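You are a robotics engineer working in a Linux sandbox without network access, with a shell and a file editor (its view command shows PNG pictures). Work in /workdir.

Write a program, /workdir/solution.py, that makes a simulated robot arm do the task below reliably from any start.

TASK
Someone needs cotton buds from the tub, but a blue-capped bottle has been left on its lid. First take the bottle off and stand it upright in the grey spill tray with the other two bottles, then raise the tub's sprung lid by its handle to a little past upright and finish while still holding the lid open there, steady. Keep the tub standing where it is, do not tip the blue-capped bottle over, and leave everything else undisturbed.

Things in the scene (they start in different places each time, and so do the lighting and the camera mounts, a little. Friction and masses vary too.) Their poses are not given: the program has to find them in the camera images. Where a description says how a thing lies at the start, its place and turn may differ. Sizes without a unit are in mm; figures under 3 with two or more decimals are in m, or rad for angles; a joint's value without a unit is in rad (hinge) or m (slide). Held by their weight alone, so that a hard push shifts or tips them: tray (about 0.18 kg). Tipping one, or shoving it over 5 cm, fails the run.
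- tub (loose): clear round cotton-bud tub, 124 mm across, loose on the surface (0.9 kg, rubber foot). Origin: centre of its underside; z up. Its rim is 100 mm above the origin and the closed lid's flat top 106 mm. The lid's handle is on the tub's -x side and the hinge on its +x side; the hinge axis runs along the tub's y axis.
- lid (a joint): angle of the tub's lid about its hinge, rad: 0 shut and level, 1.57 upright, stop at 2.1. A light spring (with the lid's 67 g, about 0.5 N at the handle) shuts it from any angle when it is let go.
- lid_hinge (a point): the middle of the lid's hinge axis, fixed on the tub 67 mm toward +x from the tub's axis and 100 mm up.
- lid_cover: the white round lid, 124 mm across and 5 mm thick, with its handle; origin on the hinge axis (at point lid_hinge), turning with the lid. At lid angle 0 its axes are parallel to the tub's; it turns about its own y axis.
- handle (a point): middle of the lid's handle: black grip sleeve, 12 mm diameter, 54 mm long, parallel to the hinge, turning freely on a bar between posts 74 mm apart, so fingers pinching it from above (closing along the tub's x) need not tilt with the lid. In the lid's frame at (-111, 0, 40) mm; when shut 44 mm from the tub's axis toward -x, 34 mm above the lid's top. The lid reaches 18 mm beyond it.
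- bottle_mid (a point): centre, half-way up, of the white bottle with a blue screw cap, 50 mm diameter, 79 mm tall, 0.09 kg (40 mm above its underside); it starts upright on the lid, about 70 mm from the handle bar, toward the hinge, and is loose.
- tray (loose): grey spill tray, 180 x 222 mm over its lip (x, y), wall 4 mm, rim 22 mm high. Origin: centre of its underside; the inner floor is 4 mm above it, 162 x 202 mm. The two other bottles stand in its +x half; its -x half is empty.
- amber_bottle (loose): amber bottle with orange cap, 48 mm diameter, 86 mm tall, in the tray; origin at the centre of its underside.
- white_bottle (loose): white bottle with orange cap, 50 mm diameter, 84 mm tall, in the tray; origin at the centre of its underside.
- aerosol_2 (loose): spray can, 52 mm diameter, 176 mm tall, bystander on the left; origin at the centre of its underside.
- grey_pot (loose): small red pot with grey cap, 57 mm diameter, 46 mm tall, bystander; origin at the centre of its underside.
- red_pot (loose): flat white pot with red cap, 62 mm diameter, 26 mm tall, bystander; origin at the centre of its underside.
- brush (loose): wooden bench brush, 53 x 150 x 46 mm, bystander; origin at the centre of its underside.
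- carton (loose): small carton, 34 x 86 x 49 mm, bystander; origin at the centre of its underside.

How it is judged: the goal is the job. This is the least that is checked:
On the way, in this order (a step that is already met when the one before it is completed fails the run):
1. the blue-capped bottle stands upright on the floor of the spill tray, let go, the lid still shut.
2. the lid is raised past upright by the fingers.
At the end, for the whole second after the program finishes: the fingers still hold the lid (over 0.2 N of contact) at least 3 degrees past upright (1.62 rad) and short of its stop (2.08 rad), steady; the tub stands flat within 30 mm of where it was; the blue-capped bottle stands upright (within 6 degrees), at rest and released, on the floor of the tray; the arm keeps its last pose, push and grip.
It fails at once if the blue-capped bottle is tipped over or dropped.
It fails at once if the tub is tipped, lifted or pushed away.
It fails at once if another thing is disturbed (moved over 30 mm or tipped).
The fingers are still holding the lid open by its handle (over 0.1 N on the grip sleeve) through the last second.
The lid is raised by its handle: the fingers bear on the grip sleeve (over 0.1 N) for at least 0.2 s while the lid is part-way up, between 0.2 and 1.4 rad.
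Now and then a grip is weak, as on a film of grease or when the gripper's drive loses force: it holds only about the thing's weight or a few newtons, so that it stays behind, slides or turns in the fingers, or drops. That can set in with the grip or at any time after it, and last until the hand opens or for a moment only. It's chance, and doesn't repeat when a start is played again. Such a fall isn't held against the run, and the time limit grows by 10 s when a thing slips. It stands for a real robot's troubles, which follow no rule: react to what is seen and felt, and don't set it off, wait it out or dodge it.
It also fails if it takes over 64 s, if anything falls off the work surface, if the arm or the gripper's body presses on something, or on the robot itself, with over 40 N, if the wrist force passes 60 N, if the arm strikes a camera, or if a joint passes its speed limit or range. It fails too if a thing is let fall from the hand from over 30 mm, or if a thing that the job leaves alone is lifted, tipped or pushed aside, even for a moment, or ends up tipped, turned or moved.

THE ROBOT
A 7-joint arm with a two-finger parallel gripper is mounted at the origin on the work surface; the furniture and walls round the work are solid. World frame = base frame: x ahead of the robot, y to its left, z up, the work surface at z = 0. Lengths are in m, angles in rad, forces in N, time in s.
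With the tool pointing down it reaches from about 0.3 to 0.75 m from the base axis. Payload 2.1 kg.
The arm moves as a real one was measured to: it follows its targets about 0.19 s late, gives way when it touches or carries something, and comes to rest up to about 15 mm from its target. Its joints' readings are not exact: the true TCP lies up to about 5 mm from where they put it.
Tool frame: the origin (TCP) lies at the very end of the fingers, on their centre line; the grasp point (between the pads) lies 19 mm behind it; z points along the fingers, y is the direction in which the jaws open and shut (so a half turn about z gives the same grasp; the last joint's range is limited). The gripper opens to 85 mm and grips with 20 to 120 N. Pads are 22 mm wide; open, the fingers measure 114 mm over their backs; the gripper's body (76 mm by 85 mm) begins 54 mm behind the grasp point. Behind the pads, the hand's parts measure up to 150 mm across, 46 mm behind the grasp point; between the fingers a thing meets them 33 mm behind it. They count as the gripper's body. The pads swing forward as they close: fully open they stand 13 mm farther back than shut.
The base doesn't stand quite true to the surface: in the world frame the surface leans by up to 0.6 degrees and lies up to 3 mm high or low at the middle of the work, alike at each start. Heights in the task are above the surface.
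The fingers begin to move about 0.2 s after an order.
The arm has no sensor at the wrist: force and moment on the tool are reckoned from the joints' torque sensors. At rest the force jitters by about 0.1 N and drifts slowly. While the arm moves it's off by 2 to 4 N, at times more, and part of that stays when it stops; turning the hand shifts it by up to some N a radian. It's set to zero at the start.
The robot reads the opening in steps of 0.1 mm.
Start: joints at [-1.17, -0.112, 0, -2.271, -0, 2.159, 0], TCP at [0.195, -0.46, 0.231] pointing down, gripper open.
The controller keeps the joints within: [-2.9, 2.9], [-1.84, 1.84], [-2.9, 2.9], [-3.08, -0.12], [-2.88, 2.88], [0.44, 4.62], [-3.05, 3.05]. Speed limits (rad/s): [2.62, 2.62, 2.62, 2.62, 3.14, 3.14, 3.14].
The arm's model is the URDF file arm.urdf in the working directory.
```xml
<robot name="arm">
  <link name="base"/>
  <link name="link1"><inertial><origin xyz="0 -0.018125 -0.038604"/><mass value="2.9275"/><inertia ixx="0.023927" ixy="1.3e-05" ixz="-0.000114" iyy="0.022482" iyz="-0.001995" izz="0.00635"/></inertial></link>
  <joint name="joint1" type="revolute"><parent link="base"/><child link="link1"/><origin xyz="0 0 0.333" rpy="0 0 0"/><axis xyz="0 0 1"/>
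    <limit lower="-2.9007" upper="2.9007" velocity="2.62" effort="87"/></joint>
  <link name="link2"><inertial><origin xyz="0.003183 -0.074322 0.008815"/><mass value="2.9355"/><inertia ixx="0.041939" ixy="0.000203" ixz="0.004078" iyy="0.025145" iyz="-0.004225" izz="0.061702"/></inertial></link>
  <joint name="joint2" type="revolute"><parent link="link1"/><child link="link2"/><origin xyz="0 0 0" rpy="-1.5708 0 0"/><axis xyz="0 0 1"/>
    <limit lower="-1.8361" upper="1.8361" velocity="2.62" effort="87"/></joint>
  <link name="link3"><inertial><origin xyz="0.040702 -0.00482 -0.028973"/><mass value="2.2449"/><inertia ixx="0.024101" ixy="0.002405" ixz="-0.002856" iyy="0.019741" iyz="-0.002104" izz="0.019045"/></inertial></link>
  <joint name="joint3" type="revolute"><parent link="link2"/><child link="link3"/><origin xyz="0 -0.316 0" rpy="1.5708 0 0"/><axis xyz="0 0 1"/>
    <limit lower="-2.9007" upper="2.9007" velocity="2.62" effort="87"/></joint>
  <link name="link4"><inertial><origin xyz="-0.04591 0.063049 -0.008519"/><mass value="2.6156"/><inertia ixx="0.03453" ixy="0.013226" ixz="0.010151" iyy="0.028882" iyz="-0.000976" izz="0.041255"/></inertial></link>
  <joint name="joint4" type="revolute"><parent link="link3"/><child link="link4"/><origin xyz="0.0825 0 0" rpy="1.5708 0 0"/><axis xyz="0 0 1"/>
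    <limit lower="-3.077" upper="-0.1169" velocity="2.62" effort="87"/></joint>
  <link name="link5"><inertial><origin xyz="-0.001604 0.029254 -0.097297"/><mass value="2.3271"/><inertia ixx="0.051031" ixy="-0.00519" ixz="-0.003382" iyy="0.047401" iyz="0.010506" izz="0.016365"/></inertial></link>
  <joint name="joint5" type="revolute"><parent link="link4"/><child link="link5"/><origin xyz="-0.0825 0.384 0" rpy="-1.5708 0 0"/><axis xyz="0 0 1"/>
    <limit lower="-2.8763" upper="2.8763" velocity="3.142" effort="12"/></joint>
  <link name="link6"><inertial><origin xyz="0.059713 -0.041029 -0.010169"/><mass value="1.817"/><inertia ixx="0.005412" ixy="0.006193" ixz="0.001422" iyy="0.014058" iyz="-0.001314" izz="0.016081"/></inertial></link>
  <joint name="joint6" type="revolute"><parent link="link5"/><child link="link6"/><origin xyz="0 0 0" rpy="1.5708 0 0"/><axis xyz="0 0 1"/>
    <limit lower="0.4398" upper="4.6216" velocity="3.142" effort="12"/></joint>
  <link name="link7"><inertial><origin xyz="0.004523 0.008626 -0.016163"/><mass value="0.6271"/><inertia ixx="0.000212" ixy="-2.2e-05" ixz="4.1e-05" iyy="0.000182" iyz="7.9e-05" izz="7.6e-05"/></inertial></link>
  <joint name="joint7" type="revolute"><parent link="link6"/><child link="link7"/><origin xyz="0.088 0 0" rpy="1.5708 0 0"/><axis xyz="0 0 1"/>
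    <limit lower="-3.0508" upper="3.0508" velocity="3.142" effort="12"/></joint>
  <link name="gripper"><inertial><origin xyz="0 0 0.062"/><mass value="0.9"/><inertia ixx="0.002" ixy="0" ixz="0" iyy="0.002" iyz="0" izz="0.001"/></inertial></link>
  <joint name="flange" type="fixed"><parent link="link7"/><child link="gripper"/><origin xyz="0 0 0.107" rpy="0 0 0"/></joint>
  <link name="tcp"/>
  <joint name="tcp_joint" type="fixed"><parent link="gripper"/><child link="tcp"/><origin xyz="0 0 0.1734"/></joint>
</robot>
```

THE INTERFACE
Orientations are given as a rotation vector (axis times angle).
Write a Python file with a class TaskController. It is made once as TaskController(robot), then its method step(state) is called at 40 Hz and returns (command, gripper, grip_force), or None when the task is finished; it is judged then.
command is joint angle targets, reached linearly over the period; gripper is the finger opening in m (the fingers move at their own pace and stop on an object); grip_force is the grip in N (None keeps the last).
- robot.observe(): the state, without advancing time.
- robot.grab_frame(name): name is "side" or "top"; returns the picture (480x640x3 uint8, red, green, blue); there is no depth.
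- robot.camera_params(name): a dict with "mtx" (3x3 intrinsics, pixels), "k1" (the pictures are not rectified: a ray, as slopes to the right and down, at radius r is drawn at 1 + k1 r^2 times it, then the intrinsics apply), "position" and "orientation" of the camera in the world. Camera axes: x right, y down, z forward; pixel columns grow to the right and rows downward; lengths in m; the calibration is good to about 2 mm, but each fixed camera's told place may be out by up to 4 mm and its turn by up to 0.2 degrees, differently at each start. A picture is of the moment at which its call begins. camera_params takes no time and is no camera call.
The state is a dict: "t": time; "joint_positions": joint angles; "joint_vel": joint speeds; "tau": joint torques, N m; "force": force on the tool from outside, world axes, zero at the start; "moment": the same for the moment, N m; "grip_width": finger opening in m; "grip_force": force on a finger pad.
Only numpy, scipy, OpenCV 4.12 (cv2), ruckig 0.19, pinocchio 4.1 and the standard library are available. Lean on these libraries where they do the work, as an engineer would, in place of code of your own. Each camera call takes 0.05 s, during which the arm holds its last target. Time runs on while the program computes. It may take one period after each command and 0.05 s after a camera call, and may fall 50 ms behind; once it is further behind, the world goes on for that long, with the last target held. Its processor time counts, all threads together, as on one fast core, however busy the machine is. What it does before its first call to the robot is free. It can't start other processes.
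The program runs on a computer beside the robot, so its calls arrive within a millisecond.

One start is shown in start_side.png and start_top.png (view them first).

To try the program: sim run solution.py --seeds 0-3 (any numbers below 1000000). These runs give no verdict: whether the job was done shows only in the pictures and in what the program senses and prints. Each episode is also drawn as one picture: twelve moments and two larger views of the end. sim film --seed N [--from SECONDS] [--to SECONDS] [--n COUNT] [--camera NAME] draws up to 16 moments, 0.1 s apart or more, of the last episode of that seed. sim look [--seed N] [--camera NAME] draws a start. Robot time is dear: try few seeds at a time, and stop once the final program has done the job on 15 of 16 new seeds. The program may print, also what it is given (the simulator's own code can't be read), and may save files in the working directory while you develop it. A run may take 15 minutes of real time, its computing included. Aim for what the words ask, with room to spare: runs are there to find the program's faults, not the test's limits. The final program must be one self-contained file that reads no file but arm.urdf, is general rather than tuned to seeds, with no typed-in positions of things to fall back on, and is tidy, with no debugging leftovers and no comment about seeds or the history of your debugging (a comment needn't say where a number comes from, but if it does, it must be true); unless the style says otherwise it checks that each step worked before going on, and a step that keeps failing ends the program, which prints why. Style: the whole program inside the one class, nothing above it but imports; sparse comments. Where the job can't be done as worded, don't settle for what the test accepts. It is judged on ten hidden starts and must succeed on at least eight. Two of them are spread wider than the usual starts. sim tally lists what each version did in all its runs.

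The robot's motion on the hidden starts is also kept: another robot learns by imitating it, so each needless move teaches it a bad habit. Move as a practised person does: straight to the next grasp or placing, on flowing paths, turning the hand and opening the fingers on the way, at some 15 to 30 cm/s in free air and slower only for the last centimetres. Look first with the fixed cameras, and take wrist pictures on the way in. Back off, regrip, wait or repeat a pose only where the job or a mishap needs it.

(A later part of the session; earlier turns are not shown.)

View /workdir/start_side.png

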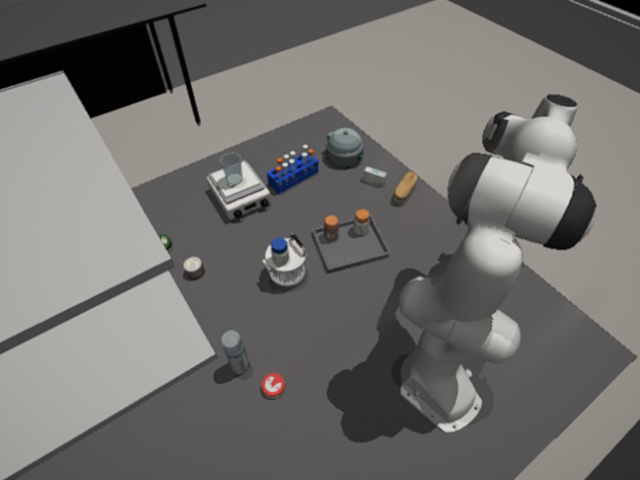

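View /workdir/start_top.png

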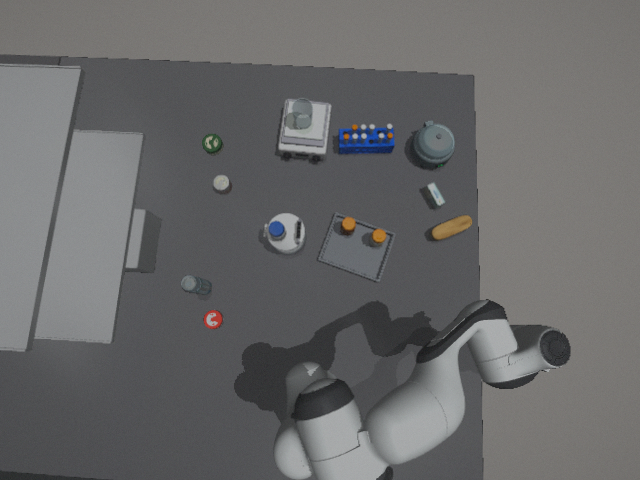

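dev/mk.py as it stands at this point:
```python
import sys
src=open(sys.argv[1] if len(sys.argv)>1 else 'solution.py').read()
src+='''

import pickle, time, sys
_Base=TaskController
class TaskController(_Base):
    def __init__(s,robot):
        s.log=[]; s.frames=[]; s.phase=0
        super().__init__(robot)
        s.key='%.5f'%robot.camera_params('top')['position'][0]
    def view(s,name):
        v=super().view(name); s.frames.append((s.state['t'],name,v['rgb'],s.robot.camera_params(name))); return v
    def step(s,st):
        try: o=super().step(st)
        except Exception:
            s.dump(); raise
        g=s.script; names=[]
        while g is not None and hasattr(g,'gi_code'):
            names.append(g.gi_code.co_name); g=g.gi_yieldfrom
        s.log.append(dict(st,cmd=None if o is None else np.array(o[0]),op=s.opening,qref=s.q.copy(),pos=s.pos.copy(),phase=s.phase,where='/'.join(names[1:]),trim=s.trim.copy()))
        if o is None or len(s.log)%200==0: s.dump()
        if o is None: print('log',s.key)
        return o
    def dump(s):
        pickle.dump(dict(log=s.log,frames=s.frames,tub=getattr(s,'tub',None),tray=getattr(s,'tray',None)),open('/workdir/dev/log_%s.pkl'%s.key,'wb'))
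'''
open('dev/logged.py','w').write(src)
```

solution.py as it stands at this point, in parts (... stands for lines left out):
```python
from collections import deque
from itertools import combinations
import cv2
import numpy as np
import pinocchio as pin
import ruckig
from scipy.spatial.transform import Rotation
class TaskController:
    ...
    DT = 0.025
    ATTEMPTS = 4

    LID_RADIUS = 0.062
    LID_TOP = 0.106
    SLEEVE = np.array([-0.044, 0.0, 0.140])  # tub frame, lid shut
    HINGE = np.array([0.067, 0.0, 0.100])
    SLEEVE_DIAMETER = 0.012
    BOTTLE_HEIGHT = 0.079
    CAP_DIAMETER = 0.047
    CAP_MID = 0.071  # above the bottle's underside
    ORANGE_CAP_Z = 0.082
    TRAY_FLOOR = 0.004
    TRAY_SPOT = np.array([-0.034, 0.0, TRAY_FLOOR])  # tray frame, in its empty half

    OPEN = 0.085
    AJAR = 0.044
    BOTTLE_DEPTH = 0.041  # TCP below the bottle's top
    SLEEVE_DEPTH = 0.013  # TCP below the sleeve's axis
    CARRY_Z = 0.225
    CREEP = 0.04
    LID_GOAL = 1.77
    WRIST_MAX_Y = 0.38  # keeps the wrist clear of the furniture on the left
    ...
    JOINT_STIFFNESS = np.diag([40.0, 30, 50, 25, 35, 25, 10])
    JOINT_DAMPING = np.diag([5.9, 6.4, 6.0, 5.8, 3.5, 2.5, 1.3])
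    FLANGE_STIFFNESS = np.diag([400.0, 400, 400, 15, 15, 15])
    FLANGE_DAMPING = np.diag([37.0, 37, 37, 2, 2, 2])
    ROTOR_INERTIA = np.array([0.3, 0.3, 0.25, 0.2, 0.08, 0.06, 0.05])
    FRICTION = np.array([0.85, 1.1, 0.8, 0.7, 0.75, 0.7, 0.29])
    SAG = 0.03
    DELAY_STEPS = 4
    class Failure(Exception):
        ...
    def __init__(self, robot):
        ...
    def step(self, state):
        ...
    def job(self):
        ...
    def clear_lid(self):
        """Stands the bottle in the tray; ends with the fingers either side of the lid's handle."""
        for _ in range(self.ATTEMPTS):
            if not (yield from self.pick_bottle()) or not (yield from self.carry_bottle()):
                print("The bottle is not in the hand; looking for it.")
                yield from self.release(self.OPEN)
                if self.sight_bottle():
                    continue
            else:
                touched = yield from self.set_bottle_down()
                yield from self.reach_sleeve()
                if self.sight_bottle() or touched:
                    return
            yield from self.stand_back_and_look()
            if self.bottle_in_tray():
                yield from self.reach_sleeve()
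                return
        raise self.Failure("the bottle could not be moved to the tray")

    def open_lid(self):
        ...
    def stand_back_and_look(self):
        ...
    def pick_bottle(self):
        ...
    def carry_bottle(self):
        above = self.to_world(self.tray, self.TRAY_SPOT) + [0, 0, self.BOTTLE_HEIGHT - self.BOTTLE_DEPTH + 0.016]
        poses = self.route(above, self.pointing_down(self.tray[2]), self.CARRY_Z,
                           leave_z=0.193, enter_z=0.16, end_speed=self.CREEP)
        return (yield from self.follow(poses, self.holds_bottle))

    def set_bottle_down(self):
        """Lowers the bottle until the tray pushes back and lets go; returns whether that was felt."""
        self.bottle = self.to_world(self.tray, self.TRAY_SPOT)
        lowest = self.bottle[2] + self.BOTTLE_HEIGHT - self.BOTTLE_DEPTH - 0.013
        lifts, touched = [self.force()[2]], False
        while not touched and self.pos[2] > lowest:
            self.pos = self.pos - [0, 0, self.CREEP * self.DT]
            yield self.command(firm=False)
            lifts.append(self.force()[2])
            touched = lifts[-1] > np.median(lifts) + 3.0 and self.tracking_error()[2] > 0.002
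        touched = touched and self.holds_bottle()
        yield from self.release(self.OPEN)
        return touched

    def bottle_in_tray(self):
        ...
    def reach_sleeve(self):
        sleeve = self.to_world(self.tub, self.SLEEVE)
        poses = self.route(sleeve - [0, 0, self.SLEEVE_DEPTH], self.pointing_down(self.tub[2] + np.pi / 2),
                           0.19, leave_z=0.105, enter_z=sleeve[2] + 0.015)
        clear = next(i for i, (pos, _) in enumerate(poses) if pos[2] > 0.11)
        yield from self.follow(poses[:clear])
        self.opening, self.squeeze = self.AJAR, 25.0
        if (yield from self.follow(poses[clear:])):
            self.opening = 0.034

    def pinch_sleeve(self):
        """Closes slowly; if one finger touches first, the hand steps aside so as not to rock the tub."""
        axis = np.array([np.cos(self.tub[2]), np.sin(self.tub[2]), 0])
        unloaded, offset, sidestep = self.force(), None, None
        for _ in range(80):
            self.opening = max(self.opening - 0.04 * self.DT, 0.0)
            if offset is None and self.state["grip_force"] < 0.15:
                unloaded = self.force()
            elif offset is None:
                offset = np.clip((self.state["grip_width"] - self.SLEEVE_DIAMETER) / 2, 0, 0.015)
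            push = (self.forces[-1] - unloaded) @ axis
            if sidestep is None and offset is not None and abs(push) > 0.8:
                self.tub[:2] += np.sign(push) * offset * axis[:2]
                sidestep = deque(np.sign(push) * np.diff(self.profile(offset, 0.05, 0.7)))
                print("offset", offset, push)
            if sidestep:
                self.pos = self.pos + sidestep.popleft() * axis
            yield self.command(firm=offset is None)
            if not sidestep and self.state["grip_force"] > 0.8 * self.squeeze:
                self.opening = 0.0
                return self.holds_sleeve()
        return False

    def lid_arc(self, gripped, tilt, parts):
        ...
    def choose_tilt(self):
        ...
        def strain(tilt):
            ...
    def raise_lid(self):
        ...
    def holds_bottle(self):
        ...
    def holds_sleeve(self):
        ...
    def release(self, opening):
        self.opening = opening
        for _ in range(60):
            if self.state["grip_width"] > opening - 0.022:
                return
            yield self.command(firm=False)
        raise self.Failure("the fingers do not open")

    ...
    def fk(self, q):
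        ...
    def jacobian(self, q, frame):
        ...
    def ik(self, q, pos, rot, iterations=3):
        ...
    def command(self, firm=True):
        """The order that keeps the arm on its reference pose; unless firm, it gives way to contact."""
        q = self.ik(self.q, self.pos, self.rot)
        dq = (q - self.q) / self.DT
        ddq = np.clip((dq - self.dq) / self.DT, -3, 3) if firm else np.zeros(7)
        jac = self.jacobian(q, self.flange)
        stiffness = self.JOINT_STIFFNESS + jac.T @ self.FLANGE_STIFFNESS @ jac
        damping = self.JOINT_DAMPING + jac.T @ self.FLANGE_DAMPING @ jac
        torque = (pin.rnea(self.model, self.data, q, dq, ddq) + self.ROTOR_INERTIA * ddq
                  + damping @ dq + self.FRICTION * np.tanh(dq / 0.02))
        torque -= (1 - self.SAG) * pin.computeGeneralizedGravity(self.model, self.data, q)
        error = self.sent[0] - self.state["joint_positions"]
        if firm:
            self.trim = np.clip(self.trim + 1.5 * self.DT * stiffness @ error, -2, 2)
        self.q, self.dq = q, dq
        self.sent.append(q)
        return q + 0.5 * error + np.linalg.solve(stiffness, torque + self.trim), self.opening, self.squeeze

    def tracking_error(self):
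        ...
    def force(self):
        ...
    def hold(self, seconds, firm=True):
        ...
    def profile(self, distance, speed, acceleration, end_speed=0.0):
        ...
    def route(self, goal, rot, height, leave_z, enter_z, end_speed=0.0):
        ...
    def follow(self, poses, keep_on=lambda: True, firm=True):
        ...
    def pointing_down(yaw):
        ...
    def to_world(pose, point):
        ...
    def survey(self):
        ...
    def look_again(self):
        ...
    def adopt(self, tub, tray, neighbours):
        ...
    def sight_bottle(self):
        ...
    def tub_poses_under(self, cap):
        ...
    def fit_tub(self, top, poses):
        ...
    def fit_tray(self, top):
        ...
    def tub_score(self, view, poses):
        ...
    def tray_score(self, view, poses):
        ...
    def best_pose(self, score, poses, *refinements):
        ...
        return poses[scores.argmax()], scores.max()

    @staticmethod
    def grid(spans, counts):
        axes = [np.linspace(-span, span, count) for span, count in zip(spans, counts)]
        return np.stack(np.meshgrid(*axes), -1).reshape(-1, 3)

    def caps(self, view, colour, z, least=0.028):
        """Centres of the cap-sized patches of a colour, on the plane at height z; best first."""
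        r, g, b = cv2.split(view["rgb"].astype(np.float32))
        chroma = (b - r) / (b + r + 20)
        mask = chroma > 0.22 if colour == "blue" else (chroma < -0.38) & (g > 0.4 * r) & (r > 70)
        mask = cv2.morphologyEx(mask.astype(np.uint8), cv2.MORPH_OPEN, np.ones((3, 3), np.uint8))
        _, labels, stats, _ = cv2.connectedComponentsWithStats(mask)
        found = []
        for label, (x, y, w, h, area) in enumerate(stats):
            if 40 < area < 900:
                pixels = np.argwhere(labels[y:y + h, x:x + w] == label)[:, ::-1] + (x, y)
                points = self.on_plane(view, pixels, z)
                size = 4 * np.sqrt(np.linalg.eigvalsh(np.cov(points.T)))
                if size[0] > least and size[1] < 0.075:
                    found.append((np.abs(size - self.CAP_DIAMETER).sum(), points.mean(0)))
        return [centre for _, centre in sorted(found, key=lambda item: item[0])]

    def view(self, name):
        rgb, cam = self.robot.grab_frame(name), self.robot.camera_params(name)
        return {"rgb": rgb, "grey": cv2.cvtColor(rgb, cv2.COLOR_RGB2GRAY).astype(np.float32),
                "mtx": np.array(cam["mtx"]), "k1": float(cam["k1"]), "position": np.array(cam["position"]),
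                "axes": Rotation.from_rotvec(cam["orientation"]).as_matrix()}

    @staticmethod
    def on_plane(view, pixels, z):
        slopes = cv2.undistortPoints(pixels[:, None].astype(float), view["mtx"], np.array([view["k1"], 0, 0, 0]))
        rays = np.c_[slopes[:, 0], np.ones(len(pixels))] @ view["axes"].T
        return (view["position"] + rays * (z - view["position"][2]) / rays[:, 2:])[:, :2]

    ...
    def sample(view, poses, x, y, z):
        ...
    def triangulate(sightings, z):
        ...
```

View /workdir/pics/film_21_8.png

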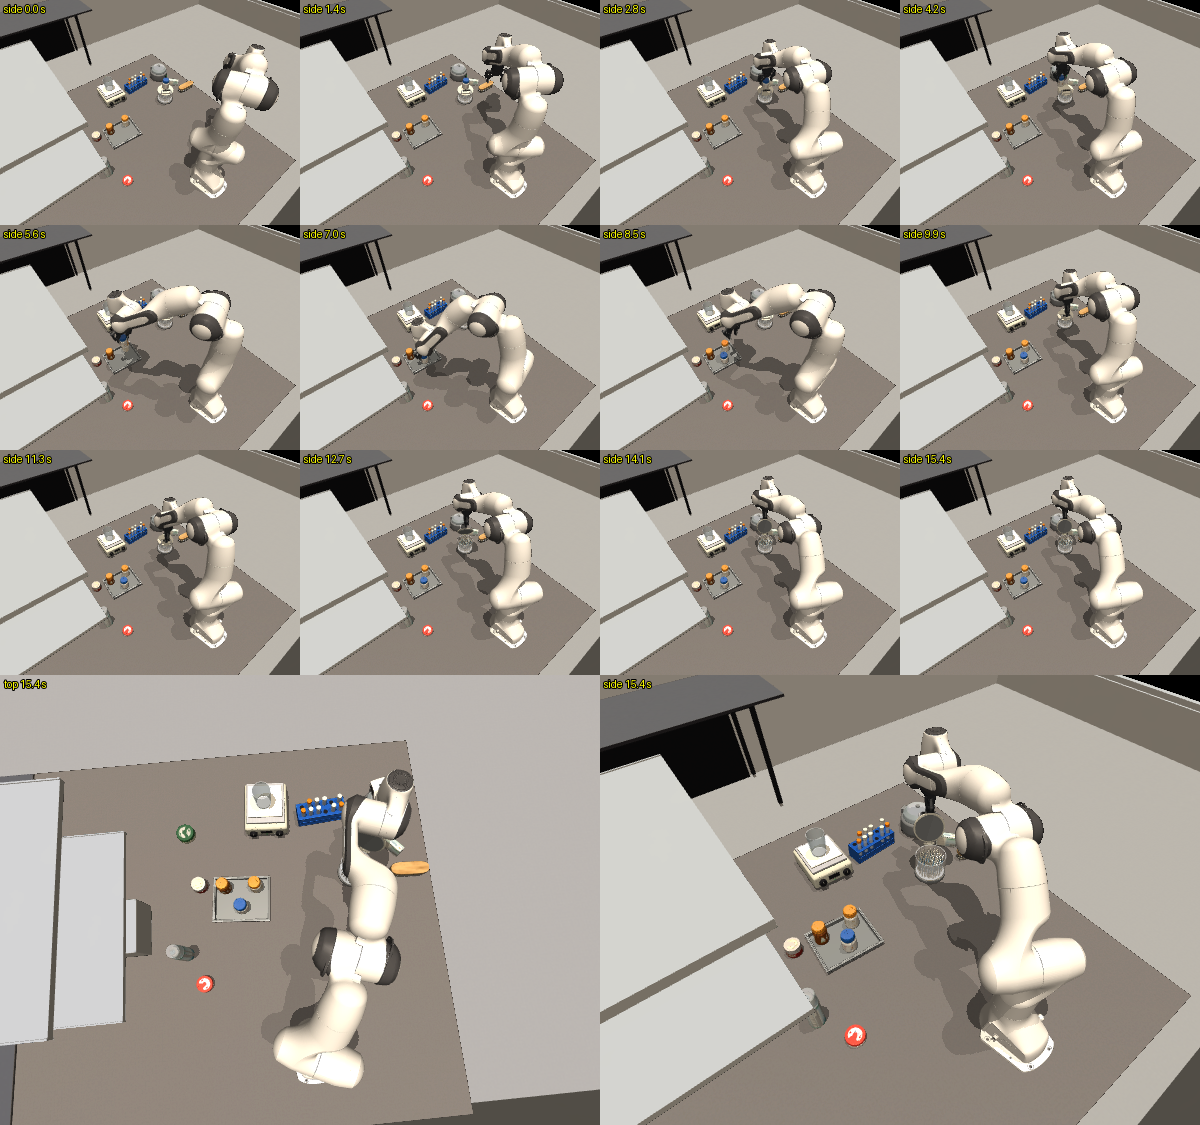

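```bash
cd /workdir; cat > dev/col.py <<'E'
import cv2,glob,pickle,numpy as np
np.set_printoptions(precision=2,suppress=True)
for f in sorted(glob.glob('dev/cap_*.pkl')):
  d=pickle.load(open(f,'rb'))
  for n in ('top','side'):
    im=d[n][0][0].astype(np.float32);r,g,b=cv2.split(im);ch=(b-r)/(b+r+20);o=[]
    for nm,m,k in (('B',ch>.22,g/(b+1)),('O',(ch<-.3)&(g>.4*r)&(r>70),g/(r+1))):
      N,lab,st,_=cv2.connectedComponentsWithStats(cv2.erode(m.astype(np.uint8),np.ones((3,3))))
      for i in range(1,N):
        if st[i,4]>45: o.append('%s%d ch%s g%s'%(nm,st[i,4],np.percentile(ch[lab==i],[10,90]),np.percentile(k[lab==i],[10,90])))
    print(n,' | '.join(o))
E
python3 dev/col.py
```

```text
top B678 ch[0.61 0.8 ] g[0.45 0.5 ] | B128 ch[0.44 0.51] g[0.56 0.59] | O434 ch[-0.41 -0.36] g[0.74 0.78] | O111 ch[-0.7  -0.58] g[0.59 0.62] | O115 ch[-0.74 -0.63] g[0.59 0.61]
side B587 ch[0.51 0.61] g[0.43 0.47] | B134 ch[0.42 0.55] g[0.48 0.57] | O196 ch[-0.35 -0.31] g[0.73 0.78] | O97 ch[-0.57 -0.47] g[0.54 0.62] | O106 ch[-0.56 -0.45] g[0.54 0.63]
top B648 ch[0.6 0.8] g[0.4  0.46] | B128 ch[0.46 0.54] g[0.54 0.57] | O109 ch[-0.7  -0.55] g[0.6  0.63] | O106 ch[-0.77 -0.6 ] g[0.6  0.62] | O411 ch[-0.39 -0.33] g[0.75 0.79]
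side B547 ch[0.51 0.63] g[0.38 0.44] | B112 ch[0.45 0.59] g[0.46 0.55] | O110 ch[-0.56 -0.45] g[0.56 0.64] | O131 ch[-0.57 -0.44] g[0.55 0.65]
top B643 ch[0.6 0.8] g[0.43 0.48] | B131 ch[0.47 0.56] g[0.52 0.56] | O106 ch[-0.63 -0.52] g[0.61 0.64] | O109 ch[-0.72 -0.57] g[0.6  0.63] | O367 ch[-0.36 -0.31] g[0.76 0.8 ]
side B555 ch[0.48 0.61] g[0.41 0.47] | B146 ch[0.43 0.53] g[0.48 0.55] | O91 ch[-0.55 -0.46] g[0.55 0.62] | O89 ch[-0.54 -0.44] g[0.56 0.63]
top B668 ch[0.61 0.83] g[0.42 0.48] | B138 ch[0.46 0.53] g[0.54 0.57] | O108 ch[-0.78 -0.58] g[0.6  0.63] | O113 ch[-0.8  -0.54] g[0.6  0.64] | O411 ch[-0.37 -0.32] g[0.76 0.8 ]
side B550 ch[0.49 0.62] g[0.41 0.47] | B92 ch[0.44 0.56] g[0.46 0.55] | O104 ch[-0.57 -0.46] g[0.56 0.63] | O114 ch[-0.56 -0.44] g[0.56 0.64]
top B761 ch[0.65 0.85] g[0.44 0.49] | B133 ch[0.49 0.56] g[0.53 0.56] | O400 ch[-0.38 -0.32] g[0.76 0.81] | O106 ch[-0.58 -0.47] g[0.73 0.78] | O111 ch[-0.62 -0.51] g[0.74 0.78]
side B554 ch[0.36 0.56] g[0.46 0.54] | B98 ch[0.39 0.43] g[0.54 0.57] | O124 ch[-0.48 -0.42] g[0.62 0.7 ] | O128 ch[-0.46 -0.39] g[0.61 0.71]
top B660 ch[0.63 0.81] g[0.43 0.48] | B124 ch[0.46 0.52] g[0.55 0.57] | O95 ch[-0.56 -0.47] g[0.73 0.79] | O413 ch[-0.41 -0.33] g[0.73 0.81] | O104 ch[-0.66 -0.53] g[0.72 0.77]
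side B625 ch[0.52 0.64] g[0.4  0.44] | B154 ch[0.42 0.52] g[0.49 0.57] | O223 ch[-0.36 -0.31] g[0.72 0.77] | O82 ch[-0.51 -0.44] g[0.62 0.7 ] | O78 ch[-0.49 -0.41] g[0.63 0.72]
top B708 ch[0.44 0.6 ] g[0.45 0.51] | B123 ch[0.44 0.49] g[0.53 0.56] | O88 ch[-0.35 -0.31] g[0.75 0.79] | O96 ch[-0.48 -0.41] g[0.75 0.8 ] | O100 ch[-0.52 -0.44] g[0.76 0.8 ]
side B665 ch[0.51 0.64] g[0.37 0.45] | B114 ch[0.47 0.59] g[0.42 0.52] | O115 ch[-0.54 -0.43] g[0.57 0.68] | O121 ch[-0.54 -0.41] g[0.56 0.7 ]
top B728 ch[0.6  0.86] g[0.37 0.45] | B137 ch[0.49 0.56] g[0.52 0.55] | O418 ch[-0.38 -0.33] g[0.75 0.8 ] | O108 ch[-0.72 -0.55] g[0.65 0.69] | O108 ch[-0.6 -0.5] g[0.67 0.71]
side B585 ch[0.37 0.59] g[0.43 0.52] | B157 ch[0.44 0.53] g[0.47 0.56] | O87 ch[-0.46 -0.41] g[0.62 0.67] | O102 ch[-0.46 -0.4 ] g[0.6  0.68]
top B681 ch[0.59 0.77] g[0.46 0.49] | B129 ch[0.45 0.51] g[0.55 0.57] | O376 ch[-0.38 -0.33] g[0.75 0.78] | O108 ch[-0.64 -0.55] g[0.6  0.62] | O126 ch[-0.62 -0.51] g[0.59 0.63]
side B504 ch[0.31 0.48] g[0.51 0.6 ] | B79 ch[0.3  0.36] g[0.6  0.63] | O116 ch[-0.47 -0.43] g[0.59 0.64] | O142 ch[-0.43 -0.4 ] g[0.61 0.65]
top B630 ch[0.6  0.79] g[0.42 0.49] | B123 ch[0.44 0.52] g[0.56 0.59] | O436 ch[-0.43 -0.36] g[0.72 0.79] | O110 ch[-0.7  -0.55] g[0.7  0.76] | O108 ch[-0.65 -0.5 ] g[0.71 0.77]
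side B425 ch[0.28 0.51] g[0.48 0.61] | B88 ch[0.34 0.4 ] g[0.58 0.61] | O127 ch[-0.33 -0.31] g[0.73 0.77] | O114 ch[-0.48 -0.42] g[0.6 0.7] | O141 ch[-0.45 -0.39] g[0.59 0.71]
top B720 ch[0.57 0.79] g[0.4  0.51] | B121 ch[0.48 0.55] g[0.53 0.56] | O99 ch[-0.76 -0.55] g[0.66 0.71] | O97 ch[-0.59 -0.49] g[0.7  0.74] | O441 ch[-0.39 -0.33] g[0.75 0.79]
side B554 ch[0.33 0.53] g[0.46 0.56] | B128 ch[0.38 0.43] g[0.55 0.58] | O74 ch[-0.47 -0.43] g[0.6  0.66] | O88 ch[-0.47 -0.41] g[0.59 0.67]
top B749 ch[0.64 0.84] g[0.41 0.46] | B132 ch[0.46 0.55] g[0.52 0.56] | O106 ch[-0.63 -0.53] g[0.61 0.63] | O109 ch[-0.75 -0.59] g[0.59 0.62] | O428 ch[-0.37 -0.32] g[0.75 0.8 ]
side B550 ch[0.4  0.51] g[0.47 0.52] | B116 ch[0.38 0.43] g[0.54 0.58] | O102 ch[-0.47 -0.43] g[0.59 0.64] | O127 ch[-0.46 -0.41] g[0.6  0.65]
```

```bash
cd /workdir; python3 - <<'E'
s=open('solution.py').read()
a=s.index('    def caps(self');b=s.index('    def view(self')
s=s[:a]+'''    def caps(self, view, colour, z, least=0.028):
        """Centres of the cap-sized patches of a colour, on the plane at height z."""
        r, g, b = cv2.split(view["rgb"].astype(np.float32))
        chroma = (b - r) / (b + r + 20)
        # Later masks catch a cap that is washed out or that touches something of a like colour.
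        if colour == "blue":
            masks = [chroma > 0.22, (chroma > 0.3) & (chroma < 0.58)]
        else:
            masks = [(chroma < -level) & (g > 0.4 * r) & (r > 60) for level in (0.38, 0.28, 0.48)]
        found = []
        for mask in masks:
            mask = cv2.morphologyEx(mask.astype(np.uint8), cv2.MORPH_OPEN, np.ones((3, 3), np.uint8))
            _, labels, stats, _ = cv2.connectedComponentsWithStats(mask)
            for label, (x, y, w, h, area) in enumerate(stats):
                if not 60 < area < 900:
                    continue
                pixels = np.argwhere(labels[y:y + h, x:x + w] == label)[:, ::-1] + (x, y)
                points = self.on_plane(view, pixels, z)
                centre, size = points.mean(0), 4 * np.sqrt(np.linalg.eigvalsh(np.cov(points.T)))
                if size[0] > least and size[1] < 0.075 and all(np.linalg.norm(centre - c) > 0.03 for c in found):
                    found.append(centre)
        return found

'''+s[b:]
s=s.replace("    CAP_DIAMETER = 0.047\n","").replace("AJAR = 0.044","AJAR = 0.05")
s=s.replace('''                self.tub[:2] += np.sign(push) * offset * axis[:2]
                sidestep = deque(np.sign(push) * np.diff(self.profile(offset, 0.05, 0.7)))
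''','''                shift = np.sign(push) * offset + self.tracking_error() @ axis
                self.tub[:2] += shift * axis[:2]
                sidestep = deque(np.sign(shift) * np.diff(self.profile(abs(shift), 0.05, 0.7)))
''').replace("            self.opening = 0.034","            self.opening = 0.036")
open('solution.py','w').write(s)
E
cat > dev/vs.py <<'E'
import sys,glob,pickle,time,numpy as np,cv2
sys.path[:0]=['.','dev']
from solution import TaskController as T
np.set_printoptions(precision=1,suppress=True)
rng=np.random.default_rng(0)
class Rb:
    def __init__(s,d,aug): s.d=d; s.aug=aug
    def observe(s): return s.d['state']
    def grab_frame(s,n):
        im=s.d[n][0][int(s.aug)].astype(float)
        if s.aug: im=(255*(im/255)**rng.uniform(.85,1.2))*rng.uniform(.65,1.3)*rng.uniform(.92,1.08,3)+rng.uniform(-5,15)+rng.normal(0,2,im.shape)
        return np.clip(im,0,255).astype(np.uint8)
    def camera_params(s,n): return s.d[n][1]
for f in sorted(glob.glob('dev/cap_*.pkl')):
    d=pickle.load(open(f,'rb')); c=T(Rb(d,False)); t=time.process_time(); c.survey(); t=time.process_time()-t
    E=[];F=[]
    for k in range(12):
        e=T(Rb(d,True))
        try: e.survey()
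        except Exception as x: print('FAIL',x); continue
        w=lambda p:np.r_[p[:2]*1e3,np.degrees((p[2]+np.pi)%(2*np.pi)-np.pi)]
        E.append(np.r_[w(e.tub-c.tub),w(e.tray-c.tray),(e.bottle-c.bottle)[:2]*1e3]);F.append(e.fits)
    b=c.bottle.copy();tb=c.tub.copy();c.look_again()
    print('%.2f'%t,abs(np.array(E)).max(0),np.min(F,0).round(2).tolist(),len(c.offsets),(c.bottle-b)*1e3,(c.tub-tb)*[1e3,1e3,57])
E
python3 dev/vs.py
cat >> dev/mk.py <<'E'
if len(sys.argv)>2:
    open('dev/faulty.py','w').write(src+'''
_Log=TaskController
class TaskController(_Log):
    n=0
    def step(s,st):
        o=super().step(st)
        if o is None: return o
        mode=%s.get(s.key[:6]); where=s.log[-1]['where']; z=s.fk(st['joint_positions'])[0]
        q,g,f=o
        if mode=='stay' and 'carry' in where and s.n<24: s.n+=1; g=0.055
        if mode in('drop','drop2') and 'carry' in where and s.n<18 and (s.n or np.linalg.norm(z[:2]-s.tub[:2])>(.09 if mode=='drop' else .2)): s.n+=1; g=0.055
        if mode=='lid' and 'raise' in where and s.n<16 and (s.n or z[2]>.17): s.n+=1; g=0.022
        return q,g,f
'''%sys.argv[2])
E
python3 dev/mk.py solution.py "{'0.2351':'drop','0.2392':'stay','0.2119':'drop2','0.2093':'lid'}"; sim run dev/faulty.py --seeds 0,4,8,9
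```

```text
0.21 [2.2 1.2 1.9 2.9 0.9 0.4 2.2 1.7] [1.7999999523162842, 0.20000000298023224] 3 [0. 0. 0.] [ 0.2 -0.2  0.2]
0.17 [0.8 0.9 2.1 0.8 1.1 0.5 0.8 0.4] [1.8899999856948853, 0.1899999976158142] 3 [0. 0. 0.] [-0.2  0.2 -0.2]
0.17 [0.5 1.3 1.1 1.  1.4 0.4 0.5 1.3] [2.2799999713897705, 0.25] 3 [0. 0. 0.] [-0.2 -0.2  1.1]
0.17 [1.3 0.7 3.8 1.7 1.3 0.5 1.3 0.7] [1.8300000429153442, 0.17000000178813934] 3 [0. 0. 0.] [-0.3 -0.3  0.8]
0.15 [1.3 0.8 4.4 1.7 0.8 0.6 1.3 0.9] [1.9299999475479126, 0.17000000178813934] 3 [0. 0. 0.] [-0.2  0.2  0.2]
0.19 [1.  0.9 1.7 1.2 1.1 0.6 1.  0.9] [1.9299999475479126, 0.1899999976158142] 3 [0. 0. 0.] [ 0.2 -0.2  1.1]
0.19 [1.5 1.  1.1 1.9 1.1 0.3 1.5 1.3] [1.559999942779541, 0.20999999344348907] 3 [0. 0. 0.] [ 0.3 -0.2  0. ]
0.25 [0.8 0.5 1.1 1.2 0.6 0.9 0.6 0.7] [2.2100000381469727, 0.1899999976158142] 3 [0. 0. 0.] [-0.2  0.3 -0.2]
0.22 [0.8 1.  5.2 1.1 1.2 0.6 0.4 0.7] [0.5799999833106995, 0.14000000059604645] 3 [0. 0. 0.] [ 0.2 -0.2  0. ]
0.17 [1.  1.1 0.8 1.3 0.7 0.6 0.8 0.8] [2.1600000858306885, 0.23000000417232513] 3 [0. 0. 0.] [0.2 0.2 0. ]
0.16 [1.2 0.8 1.  1.7 1.  0.6 1.2 0.8] [1.7400000095367432, 0.25] 3 [0. 0. 0.] [-0.2  0.2 -1.3]
0.21 [1.3 0.8 1.7 1.5 1.3 0.4 0.9 0.6] [1.9600000381469727, 0.14000000059604645] 3 [0. 0. 0.] [-0.2  0.3 -1.1]
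seed 0: ran (10.42 s, 0.05 s of it while the program computed)
  peaks (forces smoothed over 0.04 s; joint_speed as a share of its limit): {'wrist_N': 3.15, 'joint_speed': 0.27}
  printed:
    The bottle is not in the hand; looking for it.
    Stopped: the blue-capped bottle is not standing upright anywhere in sight.
    log 0.23519
seed 4: ran (19.32 s, 0.05 s of it while the program computed)
  peaks (forces smoothed over 0.04 s; joint_speed as a share of its limit): {'wrist_N': 8.38, 'joint_speed': 0.22}
  printed:
    The bottle is not in the hand; looking for it.
    seen side [-0.0013  0.0035]
    seen top [ 0.003  -0.0004]
    offset 0.0016249999999999997 -2.7561680759395037
    tilt 0.2
    short -0.0011487195575417435
    log 0.23922
seed 8: ran (11.22 s, 0.07 s of it while the program computed)
  peaks (forces smoothed over 0.04 s; joint_speed as a share of its limit): {'wrist_N': 2.66, 'joint_speed': 0.29}
  printed:
    The bottle is not in the hand; looking for it.
    Stopped: the blue-capped bottle is not standing upright anywhere in sight.
    log 0.21192
seed 9: ran (19.2 s, 0.05 s of it while the program computed)
  peaks (forces smoothed over 0.04 s; joint_speed as a share of its limit): {'wrist_N': 10.08, 'joint_speed': 0.31}
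  printed:
    seen top [0.0043 0.0104]
    offset 0.0016249999999999997 -2.3523918536749315
    tilt 0.2
    The handle is not held; taking it again.
    offset 0.0016249999999999997 -1.1665154118043985
    tilt 0.2
    short 0.0012591207843507162
    log 0.20933
seed 0 drawn, picture: /workdir/pics/film_25_0.png
seed 4 drawn, picture: /workdir/pics/film_25_4.png
seed 8 drawn, picture: /workdir/pics/film_25_8.png
seed 9 drawn, picture: /workdir/pics/film_25_9.png
4 run
```

View /workdir/pics/film_25_0.png

View /workdir/pics/film_25_8.png

View /workdir/pics/film_25_9.png

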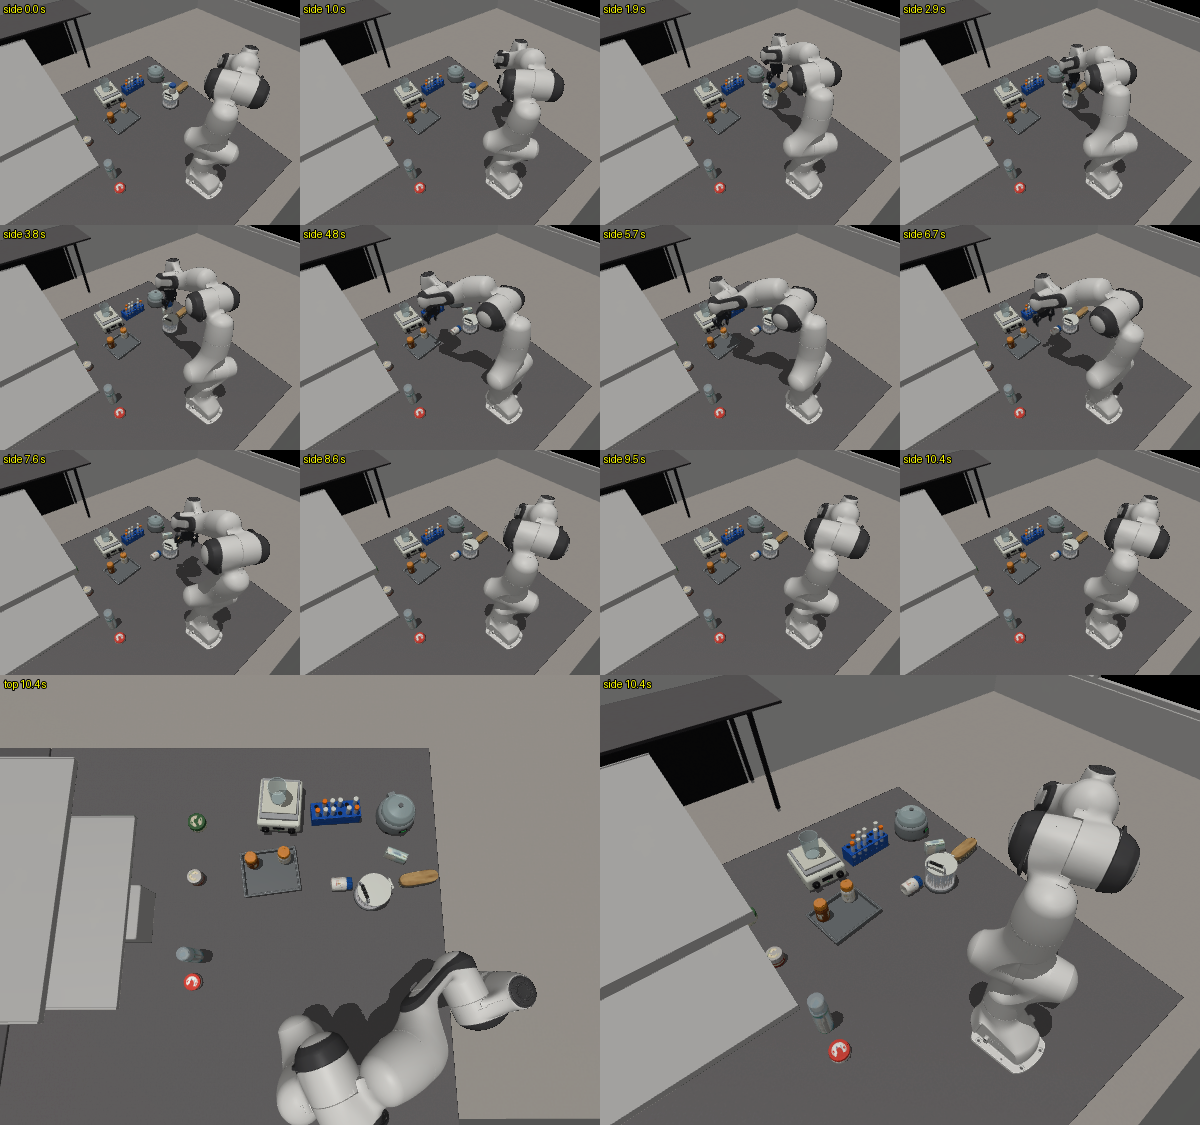

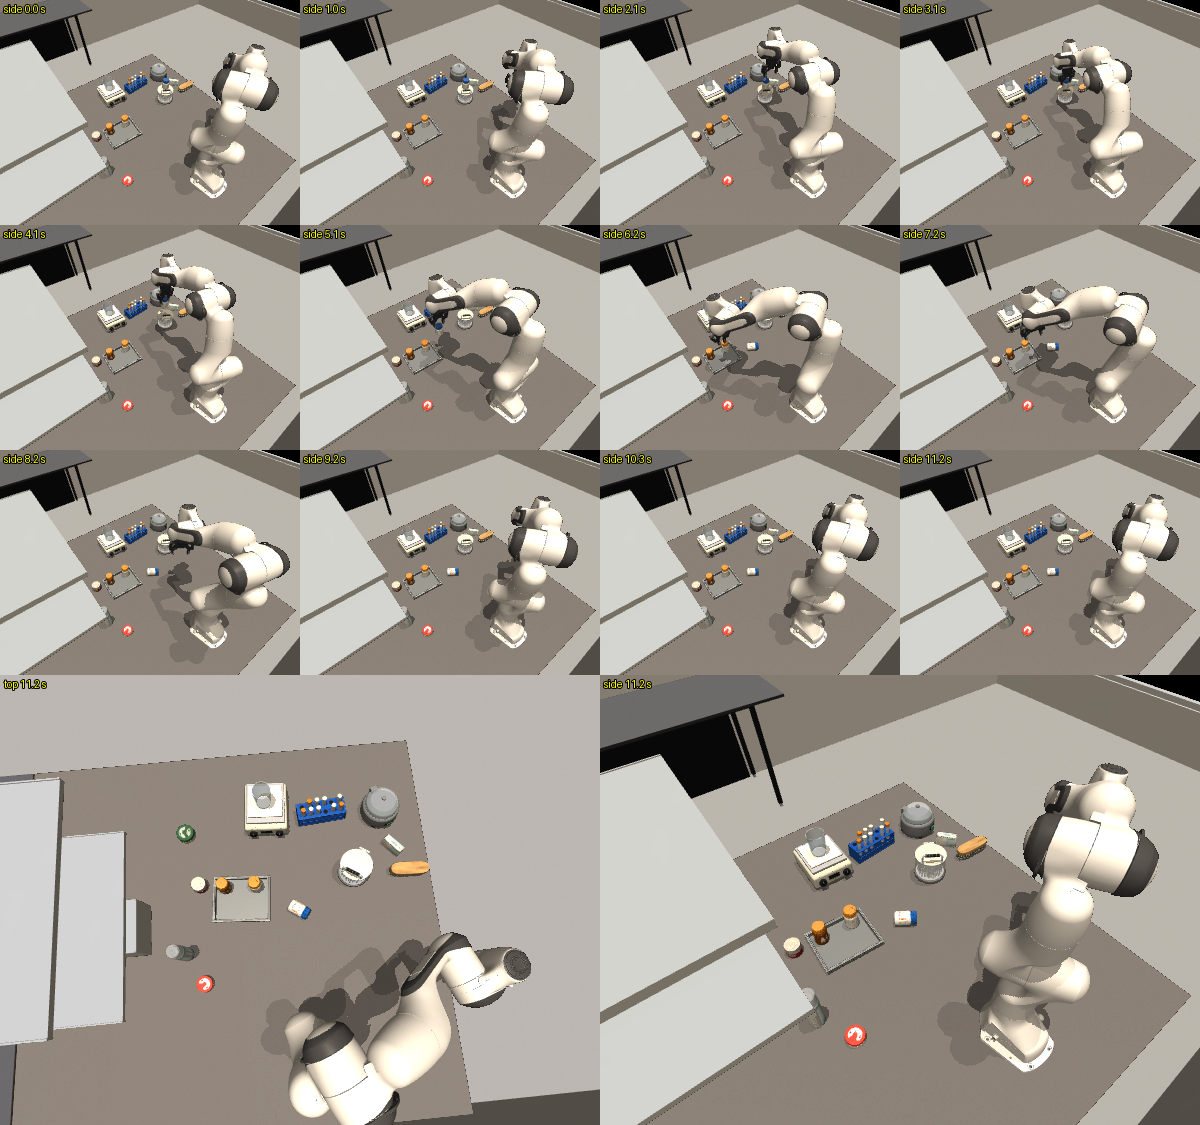

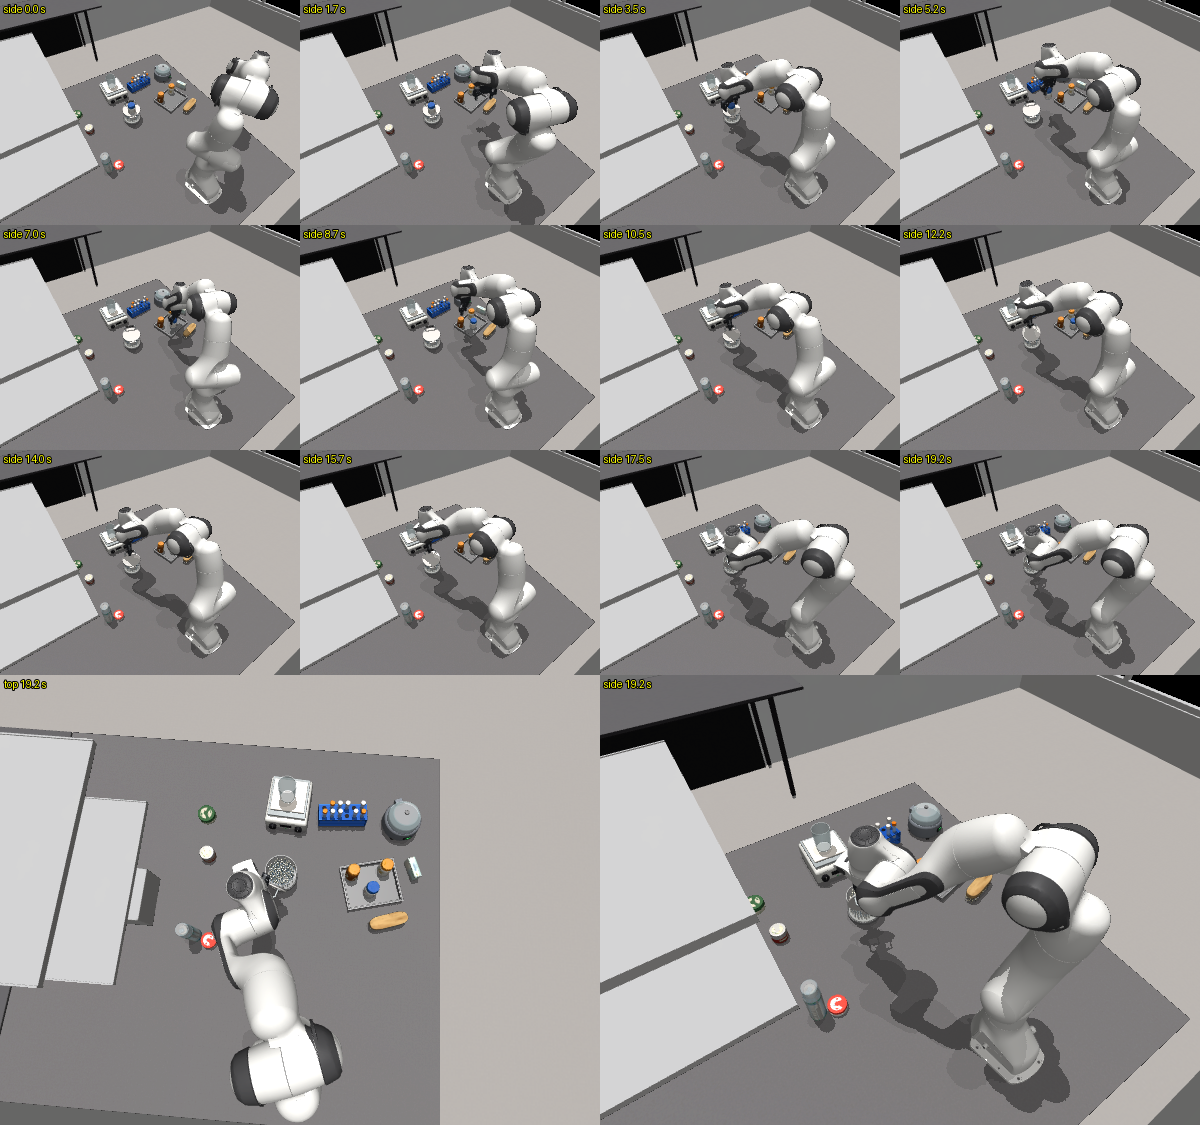

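```bash
cd /workdir; python3 - <<'E'
s=open('solution.py').read()
s=s.replace('''        return (yield from self.follow(poses, self.holds_bottle))
''','''

        def carrying():
            landed_early = self.pos[2] < 0.11 and self.tracking_error()[2] > 0.007
            return self.holds_bottle() and not landed_early

        yield from self.follow(poses, carrying)
        if self.holds_bottle() and np.linalg.norm(self.pos[:2] - above[:2]) > 0.005:
            raise self.Failure("the hand was blocked on the way to the tray")
        return self.holds_bottle()
'''.lstrip('\n').join(['\n','']))
s=s.replace('''        lifts, touched = [self.force()[2]], False
''','''        lifts, touched = [self.force()[2]], self.tracking_error()[2] > 0.007
''')
s=s.replace("                if self.sight_bottle():\n                    continue","                if self.tracking_error()[2] < 0.007 and self.sight_bottle():\n                    continue")
s=s.replace("for _ in range(80):","for _ in range(60):")
s=s.replace('''        q = self.ik(self.q, self.pos, self.rot)
        dq = (q - self.q) / self.DT
''','''        dq = (self.ik(self.q, self.pos, self.rot) - self.q) / self.DT
        dq /= max(1, np.abs(dq / self.model.velocityLimit).max() / 0.6)
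        q = self.q + dq * self.DT
''')
open('solution.py','w').write(s)
E
cat > dev/kin.py <<'E'
import sys,numpy as np,io,contextlib
sys.path[:0]=['.']
from solution import TaskController as T
np.set_printoptions(precision=2,suppress=True,linewidth=200)
rng=np.random.default_rng(1)
q0=np.array([-1.17,-.112,0,-2.271,0,2.159,0])
class Rb:
    def observe(s): return dict(joint_positions=q0,force=np.zeros(3),grip_width=.085,grip_force=0)
out=[]
for k in range(300):
    c=T(Rb()); side=rng.choice([-1,1])
    tub=np.array([rng.uniform(.36,.67),side*rng.uniform(.05,.33),rng.uniform(-np.pi,np.pi)]);tray=np.array([rng.uniform(.4,.66),-side*rng.uniform(.12,.3),rng.uniform(-.4,.4)])
    def survey():
        c.tub=tub.copy();c.tray=tray;c.bottle=c.to_world(tub,[.026,0,.106])
    c.survey=survey;c.sight_bottle=lambda:True;c.look_again=lambda:None
    st=Rb().observe();Q=[q0];err=0;buf=io.StringIO()
    with contextlib.redirect_stdout(buf):
      while True:
        o=c.step(st)
        if o is None: break
        Q.append(c.q);err=max(err,np.linalg.norm(c.fk(c.q)[0]-c.pos))
        obj=.048 if c.squeeze==40 else .011
        st=dict(joint_positions=c.sent[0],force=np.zeros(3),grip_width=max(o[1],obj),grip_force=o[2]*(o[1]<obj))
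    Q=np.array(Q);v=abs(np.diff(Q,axis=0)).max(0)/.025
    end=c.to_world(tub,[.13,0,0]);r=np.hypot(*end[:2])
    out.append((r,err*1e3,(v/c.model.velocityLimit).max(),len(Q)*.025,Q[:,3].min(),Q[:,3].max(),abs(Q[:,6]).max(),Q[:,5].max(),abs(Q[:,4]).max(),abs(Q[:,2]).max()))
    if err>.002 or out[-1][2]>.5 or 'Stop' in buf.getvalue(): print(tub,np.array(out[-1]),buf.getvalue().split('\n')[0],'Stop' in buf.getvalue())
print(np.min(out,0),np.max(out,0))
E
python3 dev/kin.py; python3 dev/mk.py; sim run dev/logged.py --seeds 20-27 | grep -v drawn
```

```text
[ 0.45 -0.09  2.95] [ 0.33  9.8   0.6  11.68 -2.84 -2.26  1.64  2.65  0.09  0.14] tilt 0.0 False
[ 0.44 -0.07  2.91] [ 0.31  0.    0.56 12.35 -2.88 -2.08  1.53  2.57  0.12  0.16] tilt 0.0 False
[0.47 0.08 0.63] [ 0.6   0.    0.56 12.23 -2.6  -1.75  1.3   2.72  0.13  0.16] tilt 0.2 False
[ 0.49 -0.07  2.68] [ 0.37  6.    0.6  11.88 -2.87 -2.15  1.27  2.6   0.1   0.14] tilt 0.2 False
[0.5  0.08 0.83] [ 0.62  2.2   0.6  12.15 -2.57 -1.68  1.14  2.61  0.16  0.14] tilt 0.2 False
[0.45 0.2  0.36] [ 0.62  0.    0.52 13.73 -2.7  -1.62  1.67  2.63  0.07  0.19] tilt 0.2 False
[ 0.57 -0.09 -0.36] [ 0.7   0.    0.58 12.6  -2.36 -1.11  1.4   2.62  0.1   0.15] tilt 0.2 False
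[ 0.56 -0.16  3.06] [ 0.45  0.    0.51 12.33 -2.65 -1.89  1.94  2.67  0.14  0.14] tilt 0.2 False
[0.58 0.14 0.08] [ 0.72  5.98  0.6  13.35 -2.52 -1.16  1.76  2.71  0.08  0.15] tilt 0.1 False
[ 0.63 -0.09 -0.48] [ 0.76  0.    0.52 12.55 -2.33 -1.1   1.26  2.61  0.09  0.13] tilt 0.0 False
[ 0.52 -0.2  -0.02] [ 0.68  0.    0.51 12.7  -2.53 -1.26  1.94  2.72  0.08  0.15] tilt 0.2 False
[ 0.57 -0.14  2.68] [ 0.46  0.    0.56 12.45 -2.61 -1.83  1.34  2.55  0.11  0.13] tilt 0.2 False
[ 0.49  0.09 -3.07] [ 0.37  0.95  0.6  12.75 -2.82 -2.11  1.69  2.58  0.06  0.12] tilt 0.1 False
[ 0.47 -0.09 -0.27] [ 0.61  0.    0.51 12.48 -2.58 -1.66  1.49  2.47  0.11  0.13] tilt 0.2 False
[ 0.58 -0.2  -0.23] [ 0.74  0.    0.52 13.25 -2.29 -1.    1.67  2.6   0.1   0.14] tilt 0.1 False
[ 0.65 -0.28 -0.43] [  0.83 329.07   0.6   29.05  -2.27  -0.17   2.19   2.54   0.5    0.12] tilt -0.08 True
[0.4  0.16 0.12] [ 0.56  1.15  0.6  13.38 -2.73 -1.89  1.81  2.66  0.1   0.2 ] tilt 0.2 False
[0.37 0.06 0.08] [ 0.5   5.26  0.6  12.7  -2.92 -2.09  1.63  2.57  0.11  0.16] tilt 0.2 False
[ 0.62 -0.22  2.99] [ 0.54  0.    0.56 12.93 -2.39 -1.5   1.89  2.66  0.09  0.14] tilt 0.2 False
[ 0.59  0.08 -2.76] [ 0.47  0.    0.53 12.5  -2.6  -1.83  1.38  2.72  0.16  0.13] tilt 0.2 False
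[0.39 0.18 0.35] [ 0.56  0.1   0.6  13.12 -2.76 -1.92  1.66  2.63  0.1   0.19] tilt 0.2 False
[ 0.5  -0.15  2.96] [ 0.39  0.    0.56 12.78 -2.84 -2.12  1.79  2.71  0.11  0.18] tilt 0.2 False
[ 0.41  0.06 -2.52] [ 0.3   0.    0.55 12.43 -2.85 -2.14  1.11  2.59  0.06  0.12] tilt -0.08 False
[0.46 0.23 0.11] [ 0.64  0.    0.51 13.98 -2.69 -1.52  1.96  2.45  0.09  0.17] tilt 0.2 False
[ 0.49  0.12 -3.05] [ 0.38  0.    0.57 12.45 -2.87 -2.17  1.73  2.61  0.07  0.15] tilt 0.2 False
[ 0.57 -0.15  3.02] [ 0.46  0.    0.53 12.33 -2.63 -1.85  1.82  2.7   0.1   0.14] tilt 0.2 False
[0.53 0.18 0.28] [ 0.69  0.    0.54 13.53 -2.6  -1.24  1.66  2.72  0.09  0.17] tilt 0.2 False
[ 0.56 -0.09 -0.5 ] [ 0.69 10.77  0.6  12.2  -2.48 -1.25  1.3   2.7   0.08  0.15] tilt 0.2 False
[ 0.42  0.08 -2.9 ] [ 0.3   0.    0.59 12.78 -2.85 -2.    1.52  2.53  0.07  0.13] tilt -0.08 False
[0.55 0.07 1.1 ] [ 0.63  0.    0.55 12.18 -2.53 -1.63  0.91  2.54  0.2   0.12] tilt 0.2 False
[ 0.29  0.    0.21 11.43 -2.92 -2.27  0.32  2.36  0.05  0.11] [  0.83 329.07   0.6   29.05  -2.27  -0.17   2.37   2.8    0.5    0.24]
seed 20: ran (14.77 s, 0.05 s of it while the program computed)
  peaks (forces smoothed over 0.04 s; joint_speed as a share of its limit): {'wrist_N': 13.46, 'joint_speed': 0.25}
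  printed:
    seen top [0.0052 0.0011]
    offset 0.002125 -1.420340408571907
    tilt 0.2
    short -0.00047293048004259925
    log 0.24297
seed 21: ran (15.7 s)
  peaks (forces smoothed over 0.04 s; joint_speed as a share of its limit): {'wrist_N': 6.08, 'joint_speed': 0.28}
  printed:
    seen top [0.0001 0.0035]
    offset 0.002125 2.685301426166666
    tilt 0.0
    short -0.0023252029867094817
    log 0.23564
seed 22: ran (16.57 s, 0.05 s of it while the program computed)
  peaks (forces smoothed over 0.04 s; joint_speed as a share of its limit): {'wrist_N': 10.89, 'joint_speed': 0.48}
  printed:
    seen top [0.0057 0.0055]
    offset 0.005124999999999999 -0.883975311067259
    tilt 0.2
    short -0.0006626924004439115
    log 0.24030
seed 23: ran (15.6 s)
  peaks (forces smoothed over 0.04 s; joint_speed as a share of its limit): {'wrist_N': 7.46, 'joint_speed': 0.26}
  printed:
    seen top [0.0009 0.0001]
    offset 0.005124999999999999 -1.2457289269630978
    tilt 0.2
    short 0.002184511067488786
    log 0.22018
seed 24: ran (15.35 s)
  peaks (forces smoothed over 0.04 s; joint_speed as a share of its limit): {'wrist_N': 9.26, 'joint_speed': 0.56}
  printed:
    seen top [0.0064 0.0042]
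    offset 0.006125 2.7314207257340946
    tilt 0.2
    short -0.003221119191066101
    log 0.23606
seed 25: ran (17.33 s, 0.06 s of it while the program computed)
  peaks (forces smoothed over 0.04 s; joint_speed as a share of its limit): {'wrist_N': 11.69, 'joint_speed': 0.29}
  printed:
    The bottle is not in the hand; looking for it.
    seen side [-0.0012  0.0021]
    seen top [-0.0024  0.0031]
    offset 0.005625 -2.4368546606909582
    tilt 0.2
    short 0.000974409062055679
    log 0.21901
seed 26: ran (14.8 s)
  peaks (forces smoothed over 0.04 s; joint_speed as a share of its limit): {'wrist_N': 6.84, 'joint_speed': 0.26}
  printed:
    seen top [0.0028 0.0027]
    offset 0.007625 -1.7722011180397055
    tilt 0.2
    short -0.00023696698507514818
    log 0.21735
seed 27: ran (16.27 s, 0.05 s of it while the program computed)
  peaks (forces smoothed over 0.04 s; joint_speed as a share of its limit): {'wrist_N': 9.04, 'joint_speed': 0.29}
  printed:
    seen top [0.0062 0.0048]
    offset 0.002125 -1.601473179770975
    tilt 0.0
    short 0.001754896393022678
    log 0.22416
8 run
```

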